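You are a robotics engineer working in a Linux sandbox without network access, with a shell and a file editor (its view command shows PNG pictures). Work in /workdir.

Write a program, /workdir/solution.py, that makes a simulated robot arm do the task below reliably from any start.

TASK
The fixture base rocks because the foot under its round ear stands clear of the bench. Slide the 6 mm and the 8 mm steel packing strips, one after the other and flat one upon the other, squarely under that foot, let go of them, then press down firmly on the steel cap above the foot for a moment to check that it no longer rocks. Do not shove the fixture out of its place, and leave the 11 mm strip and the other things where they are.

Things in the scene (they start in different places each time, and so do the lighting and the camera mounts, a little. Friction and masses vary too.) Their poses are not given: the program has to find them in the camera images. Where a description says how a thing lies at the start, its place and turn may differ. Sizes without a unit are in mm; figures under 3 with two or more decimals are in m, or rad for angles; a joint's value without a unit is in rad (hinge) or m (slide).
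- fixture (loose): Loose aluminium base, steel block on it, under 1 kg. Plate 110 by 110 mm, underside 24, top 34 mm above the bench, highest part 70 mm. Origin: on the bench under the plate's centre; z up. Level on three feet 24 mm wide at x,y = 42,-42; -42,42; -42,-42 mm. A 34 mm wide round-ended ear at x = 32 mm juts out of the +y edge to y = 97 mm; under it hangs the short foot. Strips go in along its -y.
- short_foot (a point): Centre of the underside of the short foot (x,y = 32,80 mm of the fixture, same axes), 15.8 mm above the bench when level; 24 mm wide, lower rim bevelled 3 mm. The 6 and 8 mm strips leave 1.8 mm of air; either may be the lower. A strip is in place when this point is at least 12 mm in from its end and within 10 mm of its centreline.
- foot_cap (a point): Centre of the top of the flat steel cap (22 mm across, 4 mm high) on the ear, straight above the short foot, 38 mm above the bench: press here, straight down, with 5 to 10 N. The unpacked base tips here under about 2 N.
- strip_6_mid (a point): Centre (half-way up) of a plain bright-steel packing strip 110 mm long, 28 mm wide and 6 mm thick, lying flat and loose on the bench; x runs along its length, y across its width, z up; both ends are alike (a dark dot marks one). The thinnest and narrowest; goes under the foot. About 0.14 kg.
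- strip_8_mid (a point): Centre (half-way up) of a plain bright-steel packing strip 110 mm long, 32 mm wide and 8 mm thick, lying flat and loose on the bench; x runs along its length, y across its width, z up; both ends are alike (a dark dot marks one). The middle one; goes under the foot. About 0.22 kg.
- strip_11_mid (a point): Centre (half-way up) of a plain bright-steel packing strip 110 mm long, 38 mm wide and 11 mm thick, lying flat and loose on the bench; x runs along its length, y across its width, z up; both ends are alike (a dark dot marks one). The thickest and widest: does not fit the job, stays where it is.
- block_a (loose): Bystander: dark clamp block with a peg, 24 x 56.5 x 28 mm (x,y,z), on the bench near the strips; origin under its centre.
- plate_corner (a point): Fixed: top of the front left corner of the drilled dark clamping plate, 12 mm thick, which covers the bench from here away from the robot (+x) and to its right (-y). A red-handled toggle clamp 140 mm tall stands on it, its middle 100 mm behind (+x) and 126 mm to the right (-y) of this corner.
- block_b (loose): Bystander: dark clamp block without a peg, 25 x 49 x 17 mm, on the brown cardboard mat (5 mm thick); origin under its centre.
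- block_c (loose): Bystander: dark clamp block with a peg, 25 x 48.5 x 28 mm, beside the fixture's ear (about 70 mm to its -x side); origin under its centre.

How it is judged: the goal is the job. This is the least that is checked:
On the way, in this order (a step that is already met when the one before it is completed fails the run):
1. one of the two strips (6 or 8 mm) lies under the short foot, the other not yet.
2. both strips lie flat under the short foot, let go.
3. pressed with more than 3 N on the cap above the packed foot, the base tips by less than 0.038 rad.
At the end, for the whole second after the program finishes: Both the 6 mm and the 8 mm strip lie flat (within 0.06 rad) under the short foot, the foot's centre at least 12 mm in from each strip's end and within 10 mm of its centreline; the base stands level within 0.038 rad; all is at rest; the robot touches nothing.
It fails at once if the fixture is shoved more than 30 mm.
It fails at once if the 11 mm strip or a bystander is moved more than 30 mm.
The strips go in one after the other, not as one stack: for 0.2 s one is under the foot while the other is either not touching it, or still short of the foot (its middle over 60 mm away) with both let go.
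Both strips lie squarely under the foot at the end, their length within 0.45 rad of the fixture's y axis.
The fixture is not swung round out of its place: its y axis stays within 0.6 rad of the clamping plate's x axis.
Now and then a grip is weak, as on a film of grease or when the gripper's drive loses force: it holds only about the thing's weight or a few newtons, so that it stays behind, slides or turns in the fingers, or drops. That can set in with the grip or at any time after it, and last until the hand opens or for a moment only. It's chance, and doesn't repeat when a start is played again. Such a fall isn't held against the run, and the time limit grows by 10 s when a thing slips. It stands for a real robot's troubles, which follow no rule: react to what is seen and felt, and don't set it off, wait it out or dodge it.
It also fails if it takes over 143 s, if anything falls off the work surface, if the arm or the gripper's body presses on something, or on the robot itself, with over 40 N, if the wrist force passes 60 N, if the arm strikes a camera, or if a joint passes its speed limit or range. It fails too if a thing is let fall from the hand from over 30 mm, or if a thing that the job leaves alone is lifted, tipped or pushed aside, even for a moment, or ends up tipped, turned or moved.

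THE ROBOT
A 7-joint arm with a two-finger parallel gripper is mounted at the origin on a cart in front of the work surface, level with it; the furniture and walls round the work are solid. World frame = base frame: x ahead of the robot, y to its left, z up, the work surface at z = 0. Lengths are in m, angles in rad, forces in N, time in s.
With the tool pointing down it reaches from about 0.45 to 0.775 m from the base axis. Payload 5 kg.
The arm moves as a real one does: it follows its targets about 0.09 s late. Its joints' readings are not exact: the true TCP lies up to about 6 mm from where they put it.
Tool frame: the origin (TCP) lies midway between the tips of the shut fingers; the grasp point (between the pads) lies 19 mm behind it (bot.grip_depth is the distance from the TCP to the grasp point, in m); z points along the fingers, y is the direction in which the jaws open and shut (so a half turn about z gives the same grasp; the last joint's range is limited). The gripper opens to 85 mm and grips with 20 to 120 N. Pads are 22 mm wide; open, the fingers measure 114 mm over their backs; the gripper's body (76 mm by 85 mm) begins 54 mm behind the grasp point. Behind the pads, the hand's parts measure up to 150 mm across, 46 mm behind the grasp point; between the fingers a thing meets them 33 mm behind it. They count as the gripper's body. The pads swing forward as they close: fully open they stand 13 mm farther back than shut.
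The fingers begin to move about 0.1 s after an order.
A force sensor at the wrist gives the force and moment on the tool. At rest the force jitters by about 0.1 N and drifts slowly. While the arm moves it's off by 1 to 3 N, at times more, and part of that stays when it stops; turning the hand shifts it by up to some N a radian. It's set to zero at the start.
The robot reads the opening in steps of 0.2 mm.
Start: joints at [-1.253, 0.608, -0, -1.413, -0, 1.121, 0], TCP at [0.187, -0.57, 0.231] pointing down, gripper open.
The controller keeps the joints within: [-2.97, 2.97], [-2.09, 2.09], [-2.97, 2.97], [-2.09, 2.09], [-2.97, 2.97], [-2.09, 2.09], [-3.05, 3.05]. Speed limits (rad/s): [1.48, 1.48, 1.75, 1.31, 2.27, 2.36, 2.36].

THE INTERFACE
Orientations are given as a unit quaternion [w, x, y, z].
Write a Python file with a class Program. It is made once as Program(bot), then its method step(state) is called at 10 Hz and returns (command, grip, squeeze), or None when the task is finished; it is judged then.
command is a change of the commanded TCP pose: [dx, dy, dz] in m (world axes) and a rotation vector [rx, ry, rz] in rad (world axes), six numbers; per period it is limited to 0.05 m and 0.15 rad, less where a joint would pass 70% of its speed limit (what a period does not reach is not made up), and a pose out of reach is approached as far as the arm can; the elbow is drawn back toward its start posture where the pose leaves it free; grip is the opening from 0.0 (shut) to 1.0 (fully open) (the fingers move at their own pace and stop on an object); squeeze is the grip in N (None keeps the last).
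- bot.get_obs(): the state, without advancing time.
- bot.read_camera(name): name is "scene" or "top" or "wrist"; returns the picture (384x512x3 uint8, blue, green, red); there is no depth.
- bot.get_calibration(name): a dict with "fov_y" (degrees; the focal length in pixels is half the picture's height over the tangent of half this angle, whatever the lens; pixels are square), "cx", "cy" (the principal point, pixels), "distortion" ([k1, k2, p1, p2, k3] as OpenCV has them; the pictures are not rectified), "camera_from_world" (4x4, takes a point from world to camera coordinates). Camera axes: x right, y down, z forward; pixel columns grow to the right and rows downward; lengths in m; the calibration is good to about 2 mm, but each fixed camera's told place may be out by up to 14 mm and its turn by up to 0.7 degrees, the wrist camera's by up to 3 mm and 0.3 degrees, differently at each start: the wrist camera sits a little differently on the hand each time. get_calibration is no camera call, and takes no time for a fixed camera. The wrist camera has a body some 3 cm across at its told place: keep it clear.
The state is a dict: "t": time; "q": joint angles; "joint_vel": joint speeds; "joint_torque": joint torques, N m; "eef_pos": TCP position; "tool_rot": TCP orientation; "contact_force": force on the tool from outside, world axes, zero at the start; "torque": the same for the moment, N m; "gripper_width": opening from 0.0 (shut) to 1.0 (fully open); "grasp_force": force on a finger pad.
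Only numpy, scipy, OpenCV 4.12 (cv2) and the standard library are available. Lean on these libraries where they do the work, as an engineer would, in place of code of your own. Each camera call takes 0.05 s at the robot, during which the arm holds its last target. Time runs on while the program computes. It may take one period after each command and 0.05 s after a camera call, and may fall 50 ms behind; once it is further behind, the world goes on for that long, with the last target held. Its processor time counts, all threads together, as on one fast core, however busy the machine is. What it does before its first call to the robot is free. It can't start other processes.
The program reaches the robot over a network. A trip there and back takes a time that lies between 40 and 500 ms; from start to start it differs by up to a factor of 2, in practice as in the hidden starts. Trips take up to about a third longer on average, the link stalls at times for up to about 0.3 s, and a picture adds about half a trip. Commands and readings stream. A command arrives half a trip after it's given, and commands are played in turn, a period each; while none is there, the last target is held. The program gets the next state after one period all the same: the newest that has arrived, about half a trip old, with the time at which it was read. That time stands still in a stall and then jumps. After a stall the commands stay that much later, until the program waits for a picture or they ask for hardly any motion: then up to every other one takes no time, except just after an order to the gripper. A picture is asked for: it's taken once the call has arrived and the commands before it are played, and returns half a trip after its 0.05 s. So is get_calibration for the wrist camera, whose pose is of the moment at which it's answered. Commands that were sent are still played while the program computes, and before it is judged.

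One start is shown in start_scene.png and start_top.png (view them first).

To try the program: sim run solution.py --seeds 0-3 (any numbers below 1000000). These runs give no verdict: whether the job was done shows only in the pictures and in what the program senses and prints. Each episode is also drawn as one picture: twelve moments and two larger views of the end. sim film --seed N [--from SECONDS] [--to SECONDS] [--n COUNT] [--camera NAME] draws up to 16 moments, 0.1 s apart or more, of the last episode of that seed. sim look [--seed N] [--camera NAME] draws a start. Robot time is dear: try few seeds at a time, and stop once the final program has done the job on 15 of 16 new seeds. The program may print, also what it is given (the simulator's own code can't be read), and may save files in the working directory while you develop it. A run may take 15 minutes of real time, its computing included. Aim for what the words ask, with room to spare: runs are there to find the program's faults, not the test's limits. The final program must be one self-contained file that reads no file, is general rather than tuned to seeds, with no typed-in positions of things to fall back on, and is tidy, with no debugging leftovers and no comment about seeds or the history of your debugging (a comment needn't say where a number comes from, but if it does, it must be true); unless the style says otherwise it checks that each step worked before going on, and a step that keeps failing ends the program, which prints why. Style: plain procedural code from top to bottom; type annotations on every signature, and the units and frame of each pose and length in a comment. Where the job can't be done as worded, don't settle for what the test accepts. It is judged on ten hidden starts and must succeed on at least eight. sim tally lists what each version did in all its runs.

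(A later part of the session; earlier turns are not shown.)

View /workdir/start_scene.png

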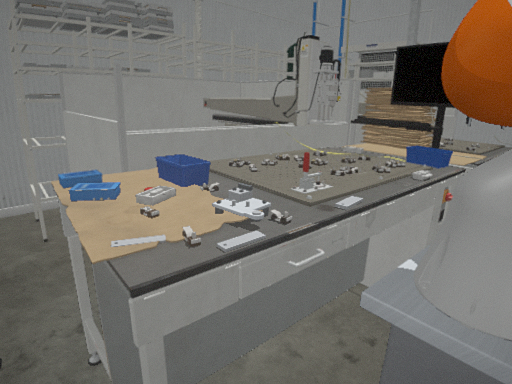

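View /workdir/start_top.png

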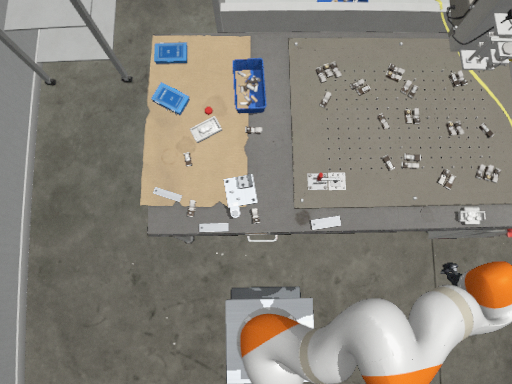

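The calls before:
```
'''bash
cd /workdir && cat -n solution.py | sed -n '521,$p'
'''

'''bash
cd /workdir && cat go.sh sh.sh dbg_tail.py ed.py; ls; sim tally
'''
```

```text
   521	        frame = around @ pose_at(yaw=turn)
   522	        plane = frame @ pose_at(-(patch[0] // 2) * cell, -(patch[1] // 2) * cell, size[1])
   523	        white, bare, seen, steel = cv2.split(rectify(view, layers, plane, patch, cell))
   524	        seen = cv2.erode(seen, np.ones((3, 3))) > 0.99
   525	        slopes = cv2.Sobel(white, -1, 1, 0) / 4, cv2.Sobel(white, -1, 0, 1) / 4
   526	        total = -5 * np.log1p((shifts ** 2).sum(-1) / spread[0] ** 2 + (turn / spread[1]) ** 2)
   527	        for axis, sign in product((0, 1), (1, -1)):  # the side whose inward direction is sign * axis
   528	            inside, level = (np.roll(layer, -2 * sign, 1 - axis) for layer in (bare, white))
   529	            rise = sign * slopes[axis] - 2 * np.abs(slopes[1 - axis])
   530	            edge = np.clip(rise / np.maximum(0.35 * level, 15), 0, 1) * steel
   531	            gain = (inside * (1.7 * edge - 0.7) - 0.01 * (1 - inside)) * seen
   532	            sums = cv2.boxFilter(gain, -1, (length, 1) if axis else (1, width), normalize=False)
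   533	            x = patch[0] // 2 - (1 - axis) * sign * length // 2
   534	            y = patch[1] // 2 - axis * sign * width // 2
   535	            total += sums[y - reach_y:y + reach_y + 1, x - reach_x:x + reach_x + 1]
   536	        good = total > total.max() - allowed
   537	        poses.append(np.column_stack([transform(frame, shifts[good])[:, :2], np.full(good.sum(), yaw_of(around) + turn)]))
   538	        scores.append(total[good])
   539	    score = np.concatenate(scores)
   540	    ranked = np.argsort(-score)[:(score > score.max() - allowed).sum()]
   541	    return np.vstack(poses)[ranked[::len(ranked) // 200 + 1]], float(score.max())
   542	
   543	
   544	def fit_strip(view: View, clear: Array, pose: Array, size: Array, spread: Array,
   545	              reaches: tuple[int, ...]) -> tuple[Array, float]:
   546	    """A strip's world pose refined on its top edges, and the length of edge (m) that agrees.
   547	
   548	    `spread` is how far it may move: x, y, z (m), yaw and pitch (rad) in its own frame.
   549	    """
   550	    outline = sides(rectangle(STRIP_LENGTH / 2 - STRIP_BEVEL, size[0] / 2 - STRIP_BEVEL, size[1]), closed=True)
   551	    values, agreeing = fit_edges(view, whiteness(view.colour), clear, outline, lambda v: pose @ pose_at(*v),
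   552	                                 spread, reaches)
   553	    return pose @ pose_at(*values), agreeing
   554	
   555	
   556	# ---------------------------------------------------------------- planning
   557	
   558	def flat(pose: Array) -> Array:
   559	    """A world pose as a row of x, y (m) and yaw (rad)."""
   560	    return np.array([pose[0, 3], pose[1, 3], yaw_of(pose)])
   561	
   562	
   563	def wrap(angle: Any) -> Any:
   564	    """An angle, or an array of them (rad), brought within a half turn of zero."""
   565	    return (angle + np.pi) % (2 * np.pi) - np.pi
   566	
   567	
   568	def grid(x_range: tuple[float, float], y_range: tuple[float, float]) -> Array:
   569	    """Points (m), at most 8 mm apart, that fill a rectangle."""
   570	    axes = [np.linspace(low, high, int((high - low) / 0.008) + 2) for low, high in (x_range, y_range)]
   571	    return np.array(list(product(*axes)))
   572	
   573	
   574	def strip_points(width: float) -> Array:
   575	    """Points (m, strip frame) that fill the footprint of a strip so many m wide."""
   576	    return grid((-STRIP_LENGTH / 2, STRIP_LENGTH / 2), (-width / 2, width / 2))
   577	
   578	
   579	def finger_points(offset: float, opening: float, tilt: float, height: float) -> Array:
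   580	    """Points (m, strip frame) that fill the footprint of the fingers' lowest `height` m; they thicken upward."""
   581	    finger = grid((-offset - PAD_HALF - 0.001, -offset + PAD_HALF + 0.001 + height * np.tan(tilt)),
   582	                  (opening / 2, opening / 2 + 0.008 + 0.24 * min(height, PLATE_TOP)))
   583	    return np.vstack([finger, finger * [1, -1]])
   584	
   585	
   586	def gaps_to(box: Box, points: Array, poses: Array) -> Array:
   587	    """Level distance (m, negative inside) from a box to a body's points (m), for each of the body's flat poses."""
   588	    world = poses[..., :1] + 1j * poses[..., 1:2] + np.exp(1j * poses[..., 2:]) * (points[:, 0] + 1j * points[:, 1])
   589	    local = (world - complex(*box.pose[:2, 3])) * np.exp(-1j * yaw_of(box.pose))
   590	    x, y = np.abs(local.real) - box.half[0], np.abs(local.imag) - box.half[1]
   591	    return (np.hypot(np.maximum(x, 0), np.maximum(y, 0)) + np.minimum(np.maximum(x, y), 0)).min(-1)
   592	
   593	
   594	def gap_to(box: Box, points: Array, poses: Array) -> float:
   595	    """The least of `gaps_to` (m)."""
   596	    return float(gaps_to(box, points, poses).min())
   597	
   598	
   599	def inside(box: Box, pose: Array) -> float:
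   600	    """How far (m) the origin of a world pose lies inside a box's footprint."""
   601	    return -gap_to(box, np.zeros((1, 2)), flat(pose)[None])
   602	
   603	
   604	def near(boxes: list[Box], pose: Array, distance: float) -> list[Box]:
   605	    """The boxes within a distance (m) of the origin of a world pose."""
   606	    return [box for box in boxes if inside(box, pose) > -distance]
   607	
   608	
   609	def strip_box(strip: Strip) -> Box:
   610	    """A strip as something not to be touched."""
   611	    return Box(strip.pose, (STRIP_LENGTH / 2, strip.width / 2), strip.thickness)
   612	
   613	
   614	def fixture_boxes(fixture: Array) -> list[Box]:
   615	    """The plate, its pegs and block, and the round-ended ear (as two boxes and a diamond)."""
   616	    return [Box(fixture, (PLATE_HALF, PLATE_HALF), CAP_TOP),
   617	            Box(fixture @ pose_at(-0.010, -0.006), (0.045, 0.049), FIXTURE_TOP),
   618	            Box(fixture @ pose_at(FOOT[0], FOOT[1] - 0.010), (EAR_RADIUS, 0.017), CAP_TOP),
   619	            Box(fixture @ pose_at(*FOOT), (0.007, EAR_RADIUS), CAP_TOP),
   620	            Box(fixture @ pose_at(*FOOT, yaw=np.pi / 4), (EAR_RADIUS, 0.007), CAP_TOP),
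   621	            Box(fixture @ pose_at(*FOOT, yaw=-np.pi / 4), (EAR_RADIUS, 0.007), CAP_TOP)]
   622	
   623	
   624	def loose_boxes(scene: Scene, *leave_out: Optional[Strip]) -> list[Box]:
   625	    """Everything on the bench but the fixture and the given strips."""
   626	    return scene.things + [strip_box(strip) for strip in scene.strips if strip not in leave_out]
   627	
   628	
   629	def bench_height(scene: Scene, pose: Array) -> tuple[float, float]:
   630	    """World z (m) of the bench under a pose, and how far (m) that may be out.
   631	
   632	    The arm's error in height changes slowly, and mostly with the distance from its base.
   633	    """
   634	    if not scene.heights:
   635	        return scene.fixture[2, 3], 0.002
   636	    points = np.array(scene.heights)
   637	    doubts = (0.0004 + 0.010 * np.abs(np.hypot(*points[:, :2].T) - np.hypot(*pose[:2, 3]))
   638	              + 0.002 * np.linalg.norm(points[:, :2] - pose[:2, 3], axis=1))
   639	    return points[doubts.argmin(), 2], doubts.min()
   640	
   641	
   642	def at_height(scene: Scene, pose: Array, height: float) -> Array:
   643	    """The level world pose over the same spot and with the same heading, `height` m above the bench."""
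   644	    return pose_at(*pose[:2, 3], bench_height(scene, pose)[0] + height, yaw_of(pose))
   645	
   646	
   647	def lane(fixture: Array, turn: float, depth: float, side: float = 0.0) -> Array:
   648	    """World pose of a strip turned `turn` rad from the fixture's -y axis.
   649	
   650	    Its nose is `depth` m past the foot's centre and its centreline `side` m to the left of it.
   651	    """
   652	    return fixture @ pose_at(*FOOT, yaw=turn - np.pi / 2) @ pose_at(depth - STRIP_LENGTH / 2, side)
   653	
   654	
   655	def foot_pose(fixture: Array) -> Array:
   656	    """World pose on the bench under the foot's centre, its x axis along the fixture's -y."""
   657	    return lane(fixture, 0.0, STRIP_LENGTH / 2)
   658	
   659	
   660	def place_in_lane(fixture: Array, pose: Array) -> tuple[float, float, float]:
   661	    """The turn (rad), depth (m) and side (m) that `lane` needs to give a strip's world pose."""
   662	    foot = (np.linalg.inv(pose) @ foot_pose(fixture))[:2, 3]
   663	    return wrap(yaw_of(pose) - yaw_of(foot_pose(fixture))), STRIP_LENGTH / 2 - foot[0], -foot[1]
   664	
   665	
   666	def within_reach(poses: Array, offset: float, tilt: float) -> Array:
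   667	    """For each flat pose of a strip held `offset` m behind its middle, whether the wrist is far enough out."""
   668	    ahead = WRIST_TO_TCP * np.sin(tilt) - offset
   669	    x, y, yaw = np.moveaxis(poses, -1, 0)
   670	    return np.hypot(x + ahead * np.cos(yaw), y + ahead * np.sin(yaw)) > MIN_WRIST_REACH
   671	
   672	
   673	def crowding(gap: Any) -> Array:
   674	    """Cost of passing something at this distance, or these distances (m)."""
   675	    return np.where(gap < 0.001, np.inf, (np.maximum(0.010 - gap, 0.0) / 0.004) ** 2)
   676	
   677	
   678	def plan_entry(scene: Scene, strip: Strip, offset: float, tilts: Array) -> Optional[Entry]:
   679	    """The straightest free way in for a strip held `offset` m behind its middle, with one of the tilts (rad)."""
   680	    foot = foot_pose(scene.fixture)
   681	    loose = near(loose_boxes(scene, strip, scene.lower), foot, 0.15)
   682	    width = strip.width if scene.lower else MIDDLE[0]  # the first strip's place must suit the second too
   683	    turns, shifts = 0.05 * np.arange(-27, 28), (0.0, 0.004, -0.004)
   684	    ends = np.flatnonzero(np.abs(turns) < 0.31)
   685	    if scene.lower:
   686	        skew, _, side = place_in_lane(scene.fixture, scene.lower.pose)
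   687	        ends, shifts = [np.abs(turns - np.clip(skew, -0.3, 0.3)).argmin()], (np.clip(side, -0.004, 0.004),)
   688	    best = Entry(np.inf, 0.0, 0.0, 0.0, 0.0, 0.0)
   689	    for tilt, side, shallow in product(tilts, shifts, (False, True)):
   690	        deepest = DEPTH + offset - PLATE_TOP * tilt  # a leaning finger comes nearer to the ear
   691	        depth, base = DEPTH if shallow else deepest, 4 * tilt + 400 * abs(side) + 0.1 * shallow
   692	        if base >= best.cost or deepest < DEPTH + (0.004 if shallow else -0.004):
   693	            continue
   694	        heading = np.exp(1j * (yaw_of(foot) + turns))[:, None]
   695	        spots = complex(*foot[:2, 3]) + heading * (np.linspace(-ENTRY_GAP, depth, 5) - STRIP_LENGTH / 2 + 1j * side)
   696	        poses = np.stack(np.broadcast_arrays(spots.real, spots.imag, np.angle(heading)), -1)  # by turn and by depth
   697	        gaps = np.where(within_reach(poses, offset, tilt), 1.0, 0.0)
   698	        for box in loose:
   699	            gaps = np.minimum(gaps, gaps_to(box, strip_points(width), poses))
   700	        for box in loose + fixture_boxes(scene.fixture)[:1]:
   701	            gaps = np.minimum(gaps, gaps_to(box, finger_points(offset, width + RELEASE_GAP, tilt, box.top), poses))
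   702	        overhang = np.maximum(scene.front - spots.real.min(1), 0.0)  # a strip that slips there is lost
   703	        for end in ends:
   704	            swing = np.concatenate([np.minimum.accumulate(gaps[end::-1, -1])[:0:-1], np.minimum.accumulate(gaps[end:, -1])])
   705	            costs = (base + 8 * abs(turns[end]) + np.abs(turns - turns[end]) + 60 * overhang
   706	                     + crowding(np.minimum(gaps.min(1), swing)))
   707	            if costs.min() < best.cost:
   708	                best = Entry(costs.min(), turns[costs.argmin()], turns[end], side, depth, tilt)
   709	    return best if best.cost < np.inf else None
   710	
   711	
   712	def rests_on_lower(scene: Scene, strip: Strip) -> bool:
   713	    """Whether a strip lies flat on the one that is already under the foot."""
   714	    return scene.lower not in (None, strip) and inside(strip_box(scene.lower), strip.pose) > 0.001
   715	
   716	
   717	def plan_grasp(scene: Scene, strip: Strip, heading: Optional[float]) -> Optional[Grasp]:
   718	    """The best grasp that closes on the strip wherever it may lie, clears all else and lets it be slid in.
   719	
   720	    `heading` (rad, world) is where the hand points now, if turning it round should be avoided.
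   721	    """
   722	    guesses = strip.guesses if len(strip.guesses) else flat(strip.pose)[None]
   723	    on_top = rests_on_lower(scene, strip)
   724	    boxes = loose_boxes(scene, strip, scene.lower if on_top else None) + fixture_boxes(scene.fixture)
   725	    boxes, best = near(boxes, strip.pose, 0.12), None
   726	    for offset in (0.004, 0.011, 0.018, 0.025, 0.032, 0.039):
   727	        if best and 80 * offset >= best.cost:
   728	            break
   729	        entry = plan_entry(scene, strip, offset, TILTS)
   730	        for half_turn in (0.0, np.pi):
   731	            pose = strip.pose @ pose_at(yaw=half_turn)
   732	            tilt = entry.tilt if entry else 0.0
   733	            if not within_reach(flat(pose), offset, tilt) or abs(wrap(yaw_of(pose) - np.arctan2(pose[1, 3], pose[0, 3]))) > 2.7:
   734	                continue
   735	            turning = abs(wrap(yaw_of(pose) - yaw_of(lane(scene.fixture, entry.approach if entry else 0.0, 0.0))))
   736	            turning += abs(wrap(yaw_of(pose) - heading)) if heading is not None else 0.0
   737	            away = transform(pose, np.array([-offset, 0.0, 0.0]))[:2] - guesses[:, :2]
   738	            along = np.abs(away[:, 0] * np.cos(guesses[:, 2]) + away[:, 1] * np.sin(guesses[:, 2]))
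   739	            across = np.abs(away[:, 1] * np.cos(guesses[:, 2]) - away[:, 0] * np.sin(guesses[:, 2]))
   740	            skew = np.minimum(np.abs(wrap(2 * (guesses[:, 2] - yaw_of(pose)))) / 2, 1.4)
   741	            extent = (across + strip.width / 2) / np.cos(skew) + PAD_HALF * np.tan(skew)  # m from the jaws' middle
   742	            doubtful = extent.max() > strip.width / 2 + 0.005 or (len(strip.guesses) > 0 and not strip.plain)
   743	            for opening in (strip.width + 0.009, strip.width + 0.016, 0.060, 0.072, MAX_OPENING):
   744	                room = opening / 2 - extent - (0.006 if doubtful else 0.0)
   745	                missed = np.mean(np.maximum(np.clip(1 - room / 0.006, 0, 2) ** 2 / 4, (along > 0.048) | (skew > 0.7)))
   746	                gap = min((gap_to(box, finger_points(offset, opening, tilt, box.top), flat(pose)[None])
   747	                           for box in boxes), default=1.0)
   748	                cost = ((entry.cost if entry else 30.0) + 80 * offset + 0.3 * turning + 20 * missed
   749	                        + 5 * opening + crowding(gap))
   750	                if cost < (best.cost if best else np.inf):
   751	                    best = Grasp(cost, pose, offset, opening, tilt, bool(doubtful))
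   752	    return best
   753	
   754	
   755	def safe_height(boxes: list[Box], body: Array, path: Array) -> float:
   756	    """Height (m above the bench) at which the fingertips, and a body (points in m) with them, pass over the boxes."""
< truncated lines 237-606 >
...t(boxes, body, straight_path(start, goal)), 0.014) + extra
  1127	    yield from glide(arm, at_height(scene, start, height) @ to_tool, 0.12)
  1128	    yield from glide(arm, at_height(scene, goal, height) @ to_tool, 0.16)
  1129	
  1130	
  1131	def put_down(arm: Arm, scene: Scene, in_hand: Array, place: Array, height: float) -> Steps:
  1132	    """Lower a strip that may hang askew to `height` m above the bench, with a grip light enough to give."""
  1133	    arm.squeeze = 20.0
  1134	    yield from move(arm, at_height(scene, place, height) @ np.linalg.inv(in_hand), 0.04)
  1135	
  1136	
  1137	def slide(arm: Arm, goal: Array, speed: float, rest: Array) -> Steps:
  1138	    """Move the tool to a world pose, stopping if the wrist feels the strip push on something."""
  1139	    for order in glide(arm, goal, speed):
  1140	        yield order
  1141	        if np.linalg.norm(arm.state["contact_force"] - rest) > 4.0:
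  1142	            yield from glide(arm, arm.target @ pose_at(-0.012), 0.05)
  1143	            raise Setback("the strip caught on something")
  1144	
  1145	
  1146	def feel_entry_height(arm: Arm, scene: Scene, strip: Strip, in_hand: Array, start: Array,
  1147	                      slack: float) -> Generator[Order, None, float]:
  1148	    """Touch the held strip down at the world pose `start`, feeling for it from `slack` m higher than need be.
  1149	
  1150	    Returns the world z (m) of its underside, by `in_hand` (tool frame), at which it would rest under the foot.
  1151	    """
  1152	    level = scene.lower.thickness if scene.lower else 0.0
  1153	    overlap = -gap_to(strip_box(scene.lower), strip_points(strip.width), flat(start)) if scene.lower else -1.0
  1154	    bench, doubt = bench_height(scene, start)
  1155	    on_bench = at_height(scene, start, 0.0) @ np.linalg.inv(in_hand)
  1156	    highest, lowest = level * (overlap > -0.002), level * (overlap > 0.004)  # from the side it misses the lower strip
  1157	    yield from move(arm, raised(on_bench, highest + doubt + slack), 0.05)
  1158	    rest = yield from force_at_rest(arm)
  1159	    height = yield from feel_down(arm, on_bench[2, 3] + lowest - doubt - 0.002, rest[2], 0.00045)
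  1160	    if height is None:
  1161	        raise Setback("the strip met nothing where it should rest")
  1162	    above = height - on_bench[2, 3]
  1163	    if highest > 0 and (lowest > 0 or above > level / 2):
  1164	        return bench + above
  1165	    if abs(above) < doubt:  # any more, and the strip has moved in the fingers
  1166	        scene.heights.append(np.array([*start[:2, 3], bench + above]))
  1167	    return bench + above + level
  1168	
  1169	
  1170	def slide_in(arm: Arm, scene: Scene, strip: Strip, in_hand: Array, entry: Entry, height: float) -> Steps:
  1171	    """Slide the held strip under the foot with its underside at a world z (m), then swing it square."""
  1172	    to_tool = np.linalg.inv(in_hand)
  1173	    depth = entry.depth
  1174	
  1175	    def tool_at(turn: float, nose: float) -> Array:
  1176	        """World tool pose for the strip at this turn (rad) and depth (m) in the lane."""
  1177	        pose = lane(scene.fixture, turn, nose, entry.side)
  1178	        return raised(pose, height - pose[2, 3]) @ to_tool
  1179	
  1180	    reached = place_in_lane(scene.fixture, arm.target @ in_hand)[1]
  1181	    yield from glide(arm, raised(arm.target, height - (arm.target @ in_hand)[2, 3]))
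  1182	    yield from move(arm, tool_at(entry.approach, max(reached, -0.016)), 0.03)
  1183	    rest = yield from force_at_rest(arm)
  1184	    if scene.lower and reached < -0.002:  # slowly past the foot's rim, where the upper strip has least room
  1185	        yield from slide(arm, tool_at(entry.approach, -0.002), 0.012, rest)
  1186	    yield from slide(arm, tool_at(entry.approach, depth), 0.03, rest)
  1187	    pieces = int(np.ceil(abs(entry.skew - entry.approach) / 0.35))
  1188	    for turn in np.linspace(entry.approach, entry.skew, pieces + 1)[1:]:
  1189	        yield from slide(arm, tool_at(turn, depth), 0.03, rest)
  1190	    yield from move(arm, tool_at(entry.skew, depth))
  1191	
  1192	
  1193	def lift_and_check(arm: Arm, scene: Scene, strip: Strip, in_hand: Array, tilt: float) -> Generator[Order, None, Entry]:
  1194	    """Raise the strip just gripped into view, correct `in_hand` (tool frame) by what shows, and plan its way in."""
  1195	    under = strip_box(scene.lower) if scene.lower and not rests_on_lower(scene, strip) else None
  1196	    leans = under is not None and gap_to(under, strip_points(strip.width), flat(strip.pose)) < -0.002
  1197	    level = scene.lower.thickness if rests_on_lower(scene, strip) else 0.0
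  1198	    clear = way_out(scene, strip, 0.001 + np.ptp(strip.guesses[:, :2], axis=0).max() / 2)
  1199	    if not np.allclose(clear, strip.pose):
  1200	        yield from glide(arm, raised(arm.target, UPPER_LIFT))
  1201	        yield from glide(arm, raised(clear, UPPER_LIFT) @ np.linalg.inv(in_hand), 0.04)
  1202	    yield from move(arm, at_height(scene, clear, SHOW_HEIGHT - strip.thickness) @ np.linalg.inv(in_hand), 0.04)
  1203	    change = look_in_hand(arm, scene, strip, in_hand, 0.050)
  1204	    if change is not None:
  1205	        in_hand[:] = in_hand @ pose_at(change[0])
  1206	    strip.pose = arm.target @ in_hand
  1207	    if strip.home is None:
  1208	        strip.home = strip.pose
  1209	    if leans or change is None or abs(change[1]) > 0.002 or abs(change[2]) > 0.035:
  1210	        if leans or level:
  1211	            yield from carry(arm, scene, strip, in_hand, strip.home, 0.010)
  1212	        yield from put_down(arm, scene, in_hand, arm.target @ in_hand, LOOSE_DROP)
  1213	        raise Setback("the strip does not sit level in the fingers")
  1214	    offset = -np.linalg.inv(in_hand)[0, 3]
  1215	    entry = plan_entry(scene, strip, offset, np.array([tilt])) if offset < 0.043 else None
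  1216	    if entry is None:
  1217	        yield from put_down(arm, scene, in_hand, strip.pose, level + 0.002)
  1218	        raise Setback("the strip is held at the wrong place along it")
  1219	    return entry
  1220	
  1221	
  1222	def bring_to_foot(arm: Arm, scene: Scene, strip: Strip, in_hand: Array, start: Array) -> Generator[Order, None, float]:
  1223	    """Carry the strip to above the world pose `start` and check the hold; returns how far (m) it may hang too low."""
  1224	    yield from carry(arm, scene, strip, in_hand, start, 0.0)
  1225	    yield from move(arm, arm.target)
  1226	    change = look_in_hand(arm, scene, strip, in_hand, 0.030)
  1227	    if change is not None and abs(change[0]) < 0.003 and abs(change[2]) < 0.035:
  1228	        return 0.0005 + max(-change[1], 0.0) + STRIP_LENGTH / 2 * abs(change[2])
  1229	    if change is not None:
  1230	        in_hand[:] = in_hand @ pose_at(change[0])
  1231	    if scene.lower and inside(strip_box(scene.lower), start) > 0.005:
  1232	        yield from put_down(arm, scene, in_hand, start, scene.lower.thickness + LOOSE_DROP)
  1233	    elif not scene.lower and start[0, 3] > scene.front + 0.010:
  1234	        yield from put_down(arm, scene, in_hand, start, LOOSE_DROP)
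  1235	    else:
  1236	        yield from carry(arm, scene, strip, in_hand, strip.home, 0.015)
  1237	        yield from put_down(arm, scene, in_hand, strip.home, LOOSE_DROP)
  1238	    raise Setback("the strip shifted in the fingers")
  1239	
  1240	
  1241	def insert_strip(arm: Arm, scene: Scene, strip: Strip, in_hand: Array, grasp: Grasp) -> Steps:
  1242	    """Take a strip just gripped (`in_hand` is its pose in the tool frame) to its place under the foot."""
  1243	    lift = UPPER_LIFT if scene.lower else LOWER_LIFT
  1244	    turn, depth, side = place_in_lane(scene.fixture, strip.pose)
  1245	    entry = plan_entry(scene, strip, grasp.offset, np.array([grasp.tilt]))
  1246	    if (entry and strip.plain and (not scene.lower or rests_on_lower(scene, strip))
  1247	            and abs(turn - entry.skew) < 0.5 and abs(side) < 0.012 and depth > -0.04):
  1248	        entry.approach, height = turn, strip.pose[2, 3]  # it lies at the foot already, and at the right height
  1249	    else:
  1250	        entry = yield from lift_and_check(arm, scene, strip, in_hand, grasp.tilt)
  1251	        start = lane(scene.fixture, entry.approach, -ENTRY_GAP, entry.side)
  1252	        slack = yield from bring_to_foot(arm, scene, strip, in_hand, start)
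  1253	        height = yield from feel_entry_height(arm, scene, strip, in_hand, start, slack)
  1254	    yield from slide_in(arm, scene, strip, in_hand, entry, height + lift)
  1255	    yield from glide(arm, raised(arm.target, -0.4 * lift))
  1256	
  1257	
  1258	def choose_strip(scene: Scene) -> tuple[Strip, Grasp]:
  1259	    """The strip to take next: a hidden one, or one in the other's way, else the thin one."""
  1260	    options = []
  1261	    for strip in scene.strips:
  1262	        if strip.width != THICK[0] and strip is not scene.lower:
  1263	            grasp = plan_grasp(scene, strip, None)
  1264	            if grasp:
  1265	                bonus = 3.0 * (strip.width == THIN[0]) + 6.0 * (strip.fragment is not None)
  1266	                options.append((grasp.cost - bonus, strip, grasp))
  1267	    if not options:
  1268	        raise Failure("there is no room for the fingers beside the strip")
  1269	    return min(options, key=lambda option: option[0])[1:]
  1270	
  1271	
  1272	def pack_one_strip(arm: Arm, scene: Scene) -> Generator[Order, None, Strip]:
  1273	    """Put the next strip under the foot, trying again after a setback; returns that strip."""
  1274	    strip, trouble = None, ""
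  1275	    for _ in range(ATTEMPTS):
  1276	        while strip is None or strip.width == THICK[0]:
  1277	            strip, grasp = choose_strip(scene)
  1278	            if not len(strip.guesses):
  1279	                yield from first_look(arm, scene, strip, yaw_of(grasp.pose))
  1280	        grasp = plan_grasp(scene, strip, yaw_of(arm.target))
  1281	        if grasp is None:
  1282	            raise Failure("there is no room for the fingers beside the strip")
  1283	        if not any(plan_entry(scene, strip, offset, TILTS) for offset in (grasp.offset, 0.004, 0.032)):
  1284	            raise Failure("other things leave no way to slide the strip under the foot")
  1285	        in_hand = None
  1286	        try:
  1287	            yield from grip_strip(arm, scene, strip, grasp)
  1288	            in_hand = np.linalg.inv(arm.target) @ strip.pose
  1289	            yield from insert_strip(arm, scene, strip, in_hand, grasp)
  1290	            strip.pose = arm.target @ in_hand
  1291	        except Setback as setback:
  1292	            trouble = str(setback)
  1293	            print(f"{arm.state['t']:.0f} s: {trouble}")
  1294	            if in_hand is not None:
  1295	                strip.pose = (arm.target if arm.held_width else tool_pose(arm.state)) @ in_hand
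  1296	            yield from find_again(arm, scene, strip, (0.003, 0.04) if arm.held_width else (0.012, 0.2))
  1297	            continue
  1298	        yield from let_go(arm, strip)
  1299	        if (yield from check_placing(arm, scene, strip)):
  1300	            return strip
  1301	        trouble = "the strip does not lie well under the foot"
  1302	        print(f"{arm.state['t']:.0f} s: {trouble}")
  1303	    raise Failure(f"no success in {ATTEMPTS} attempts; in the last, {trouble}")
  1304	
  1305	
  1306	def press_cap(arm: Arm, scene: Scene) -> Steps:
  1307	    """Press straight down on the cap with about 7.5 N for a second, and check how far it gives."""
  1308	    cap = at_height(scene, foot_pose(scene.fixture), CAP_TOP) @ pose_at(roll=np.pi)
  1309	    doubt = bench_height(scene, cap)[1]
  1310	    arm.opening = 0.0
  1311	    yield from travel(arm, scene, raised(cap, 0.020))
  1312	    yield from move(arm, raised(cap, doubt + 0.0003), 0.05)
  1313	    if read_opening(arm) > 0.002:
  1314	        raise Failure("the fingers do not shut")
  1315	
  1316	    # The base tips under a few N until the rim of its foot meets the strips; only then does the force climb.
  1317	    # The fingertips go along with the cap's slight swing, so as not to drag on it.
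  1318	    drift = tuple(scene.fixture[:2, :2] @ np.ones(2) / np.sqrt(2) * CAP_TOP / TIPPING_ARM)
  1319	    air, most = (FOOT_GAP - THIN[1] - MIDDLE[1]) * TIPPING_ARM / (TIPPING_ARM + FOOT_RADIUS), MAX_TIP * TIPPING_ARM
  1320	    rest = (yield from force_at_rest(arm))[2]
  1321	    top = yield from feel_down(arm, cap[2, 3] - doubt - 0.0003, rest, 0.0004, 1.0, drift)
  1322	    if top is None:
  1323	        raise Failure("the fingertips do not meet the cap")
  1324	    yield from feel_down(arm, top - air, rest, 0.0004, 6.5, drift)
  1325	    for _ in range(12):
  1326	        yield from hold(arm, 6)
  1327	        force, gave = (yield from force_at_rest(arm))[2] - rest, top - arm.state["eef_pos"][2]
  1328	        if 6.0 < force < 9.0 or gave > most - 0.0002:
  1329	            break
  1330	        yield from send(arm, np.array([0, 0, np.clip((force - 7.5) / STIFFNESS, -0.0001, 0.0001), 0, 0, 0]))
  1331	    yield from hold(arm, 5)
  1332	    yield from glide(arm, pose_at(*(-air * np.array(drift)), air + 0.0005) @ arm.target, 0.004)
  1333	    if not 6.0 < force < 9.0:
  1334	        raise Failure(f"the base still rocks: the cap gave {1000 * gave:.1f} mm under {force:.1f} N")
  1335	    print(f"pressed with {force:.1f} N: the cap gave {1000 * gave:.1f} mm and then stood firm")
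  1336	
  1337	
  1338	def run(arm: Arm) -> Steps:
  1339	    """The whole job."""
  1340	    try:
  1341	        calibrate_wrist(arm)
  1342	        scene = yield from survey(arm)
  1343	        scene.lower = yield from pack_one_strip(arm, scene)
  1344	        upper = yield from pack_one_strip(arm, scene)
  1345	        yield from press_cap(arm, scene)
  1346	        yield from glide(arm, raised(arm.target, 0.020))
  1347	        arm.opening = MAX_OPENING
  1348	        if not (yield from check_placing(arm, scene, upper)):
  1349	            raise Failure("the strips moved under the press")
  1350	        print("done: both strips lie under the foot")
  1351	    except Failure as failure:
  1352	        print(f"stopped: {failure}")
  1353	        arm.held_width = 0.0
  1354	        if arm.target[2, 3] < LOOK_HEIGHT and read_opening(arm) > THICK[0]:
  1355	            yield from glide(arm, raised(arm.target, 0.03))
  1356	
  1357	
  1358	class Program:
  1359	    """Hands the job's orders to the robot, one a period."""
  1360	
  1361	    def __init__(self, bot: Any) -> None:
  1362	        state = bot.get_obs()
  1363	        self.arm = Arm(bot, state, tool_pose(state))
  1364	        self.orders = run(self.arm)
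  1365	
  1366	    def step(self, state: dict[str, Any]) -> Optional[Order]:
  1367	        self.arm.state = state
  1368	        return next(self.orders, None)
```

```text
cat solution.py dbg_tail.py > dbg.py; sim run dbg.py --seeds $1
grep -v "plan_grasp\|carry None" | cut -c1-210


# ======================= debug wrapper (not part of the solution)
import pickle as _pk, time as _tm, os as _os, inspect as _ins
np.set_printoptions(precision=4, suppress=True, linewidth=200)
_D = {'views': [], 'trace': [], 'calls': []}
_A = []
def _t(): return _A[0].state['t'] if _A else 0
def _fmt(r):
    if isinstance(r, Grasp): return f'Grasp c={r.cost:.1f} {flat(r.pose)} off={r.offset} op={r.opening:.3f} tilt={r.tilt:.2f} doubt={r.doubtful}'
    if isinstance(r, np.ndarray) and r.shape == (4, 4): return f'{r[:3,3]} yaw {yaw_of(r):.3f} pitch {-r[2,0]:.3f}'
    if isinstance(r, np.ndarray) and r.ndim == 2: return f'n={len(r)} {r[0]} sd {r.std(0)}'
    if isinstance(r, tuple): return ' | '.join(_fmt(x) for x in r)
    if isinstance(r, (View, Scene, Strip)): return ''
    if isinstance(r, float): return f'{r:.5f}'
    return str(r)
def _wrap(name, show=True):
    f = globals()[name]
    if _ins.isgeneratorfunction(f):
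        def g(*a, **k):
            t0 = _t(); r = yield from f(*a, **k)
            if show: print(f'[{t0:.1f}-{_t():.1f}] {name} {_fmt(r)}')
            return r
    else:
        def g(*a, **k):
            r = f(*a, **k)
            if name in ('search_strip', 'fit_strip', 'fit_fixture'): _D['calls'].append((len(_D['views']) - 1, name, [vars(x)['pose'] if isinstance(x, View) else (x.astype(np.uint8) if isinstance(x, np.ndarray) and x.size > 9999 else x) for x in a], r))
            if show: print(f'[{_t():.1f}] {name} {_fmt(r)}')
            return r
    globals()[name] = g
for _n in 'mount_error fit_fixture search_strip plan_grasp look_in_hand feel_down close_fingers feel_entry_height check_placing carry press_cap'.split(): _wrap(_n)
_wrap('fit_strip', False)
_si = slide_in
def slide_in(arm, scene, strip, in_hand, entry, height):
    n = len(_D['trace']); print('  ', entry, 'h', height)
    yield from _si(arm, scene, strip, in_hand, entry, height)
    F = np.array([s['contact_force'] for s, _ in _D['trace'][n:]]); print(f'[{_t():.1f}] slid; force range', np.ptp(F[8:], axis=0))
_ip = is_in_place
def is_in_place(scene, strip):
    print('   lane', np.array(place_in_lane(scene.fixture, strip.pose)), 'w', strip.width, 'heights', [h.round(4).tolist() for h in scene.heights]); return _ip(scene, strip)
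_mv = make_view
def make_view(image, calibration, pose):
    _D['views'].append((image, calibration, pose, _A[0].state)); return _mv(image, calibration, pose)
_P = Program
class Program(_P):
    def __init__(s, bot):
        super().__init__(bot); _A.clear(); _A.append(s.arm); s.n = 0
        for v in _D.values(): v.clear()
        s.name = f'd/r_{int(_tm.time()*10)}_{_os.getpid()}.pkl'; print(s.name)
    def step(s, st):
        try: r = super().step(st)
        except BaseException: _pk.dump(_D, open(s.name, 'wb')); raise
        _D['trace'].append((st, s.arm.target[:3, 3].copy()))
        if r is None or len(_D['views']) > s.n: s.n = len(_D['views']); _pk.dump(_D, open(s.name, 'wb'))
        return r
s=open('solution.py').read()
def rep(a,b):
    global s
    assert s.count(a)>=1,a
    s=s.replace(a,b)
def cut(a,b,new):
    global s
    i=s.index(a); j=s.index(b,i); s=s[:i]+new+s[j:]
def done(): open('solution.py','w').write(s)
d
dbg.py
dbg_tail.py
ed.py
explore.py
go.sh
log.txt
m.png
m0.png
m1.png
m2.png
p1.py
pics
sh.sh
show.py
solution.py
start_scene.png
start_top.png
t1.py
t2.py
t3.py
t4.py
t5.py
t6.py
t7.py
t8.py
tl.py
tops
tr.py
viz.py
version 1, explore.py: 1 runs, on seeds 1; peak wrist force 5 N, highest fall 0 mm, largest shift of a thing to be left alone 0 mm
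version 2, explore.py: 1 runs, on seeds 1; peak wrist force 60 N, highest fall 0 mm, largest shift of a thing to be left alone 0 mm
version 3, explore.py: 1 runs, on seeds 1; peak wrist force 20 N, highest fall 0 mm, largest shift of a thing to be left alone 0 mm
version 4, dbg.py: 1 runs, on seeds 3; peak wrist force 22 N, highest fall 1 mm, largest shift of a thing to be left alone 0 mm
version 5, dbg.py: 1 runs, on seeds 3; peak wrist force 71 N, highest fall 2 mm, largest shift of a thing to be left alone 0 mm
version 6, dbg.py: 1 runs, on seeds 3; peak wrist force 18 N, highest fall 0 mm, largest shift of a thing to be left alone 1 mm
version 7, dbg.py: 3 runs, on seeds 0-2; peak wrist force 17 N, highest fall 1 mm, largest shift of a thing to be left alone 0 mm
The program as it stands hasn't run.
```

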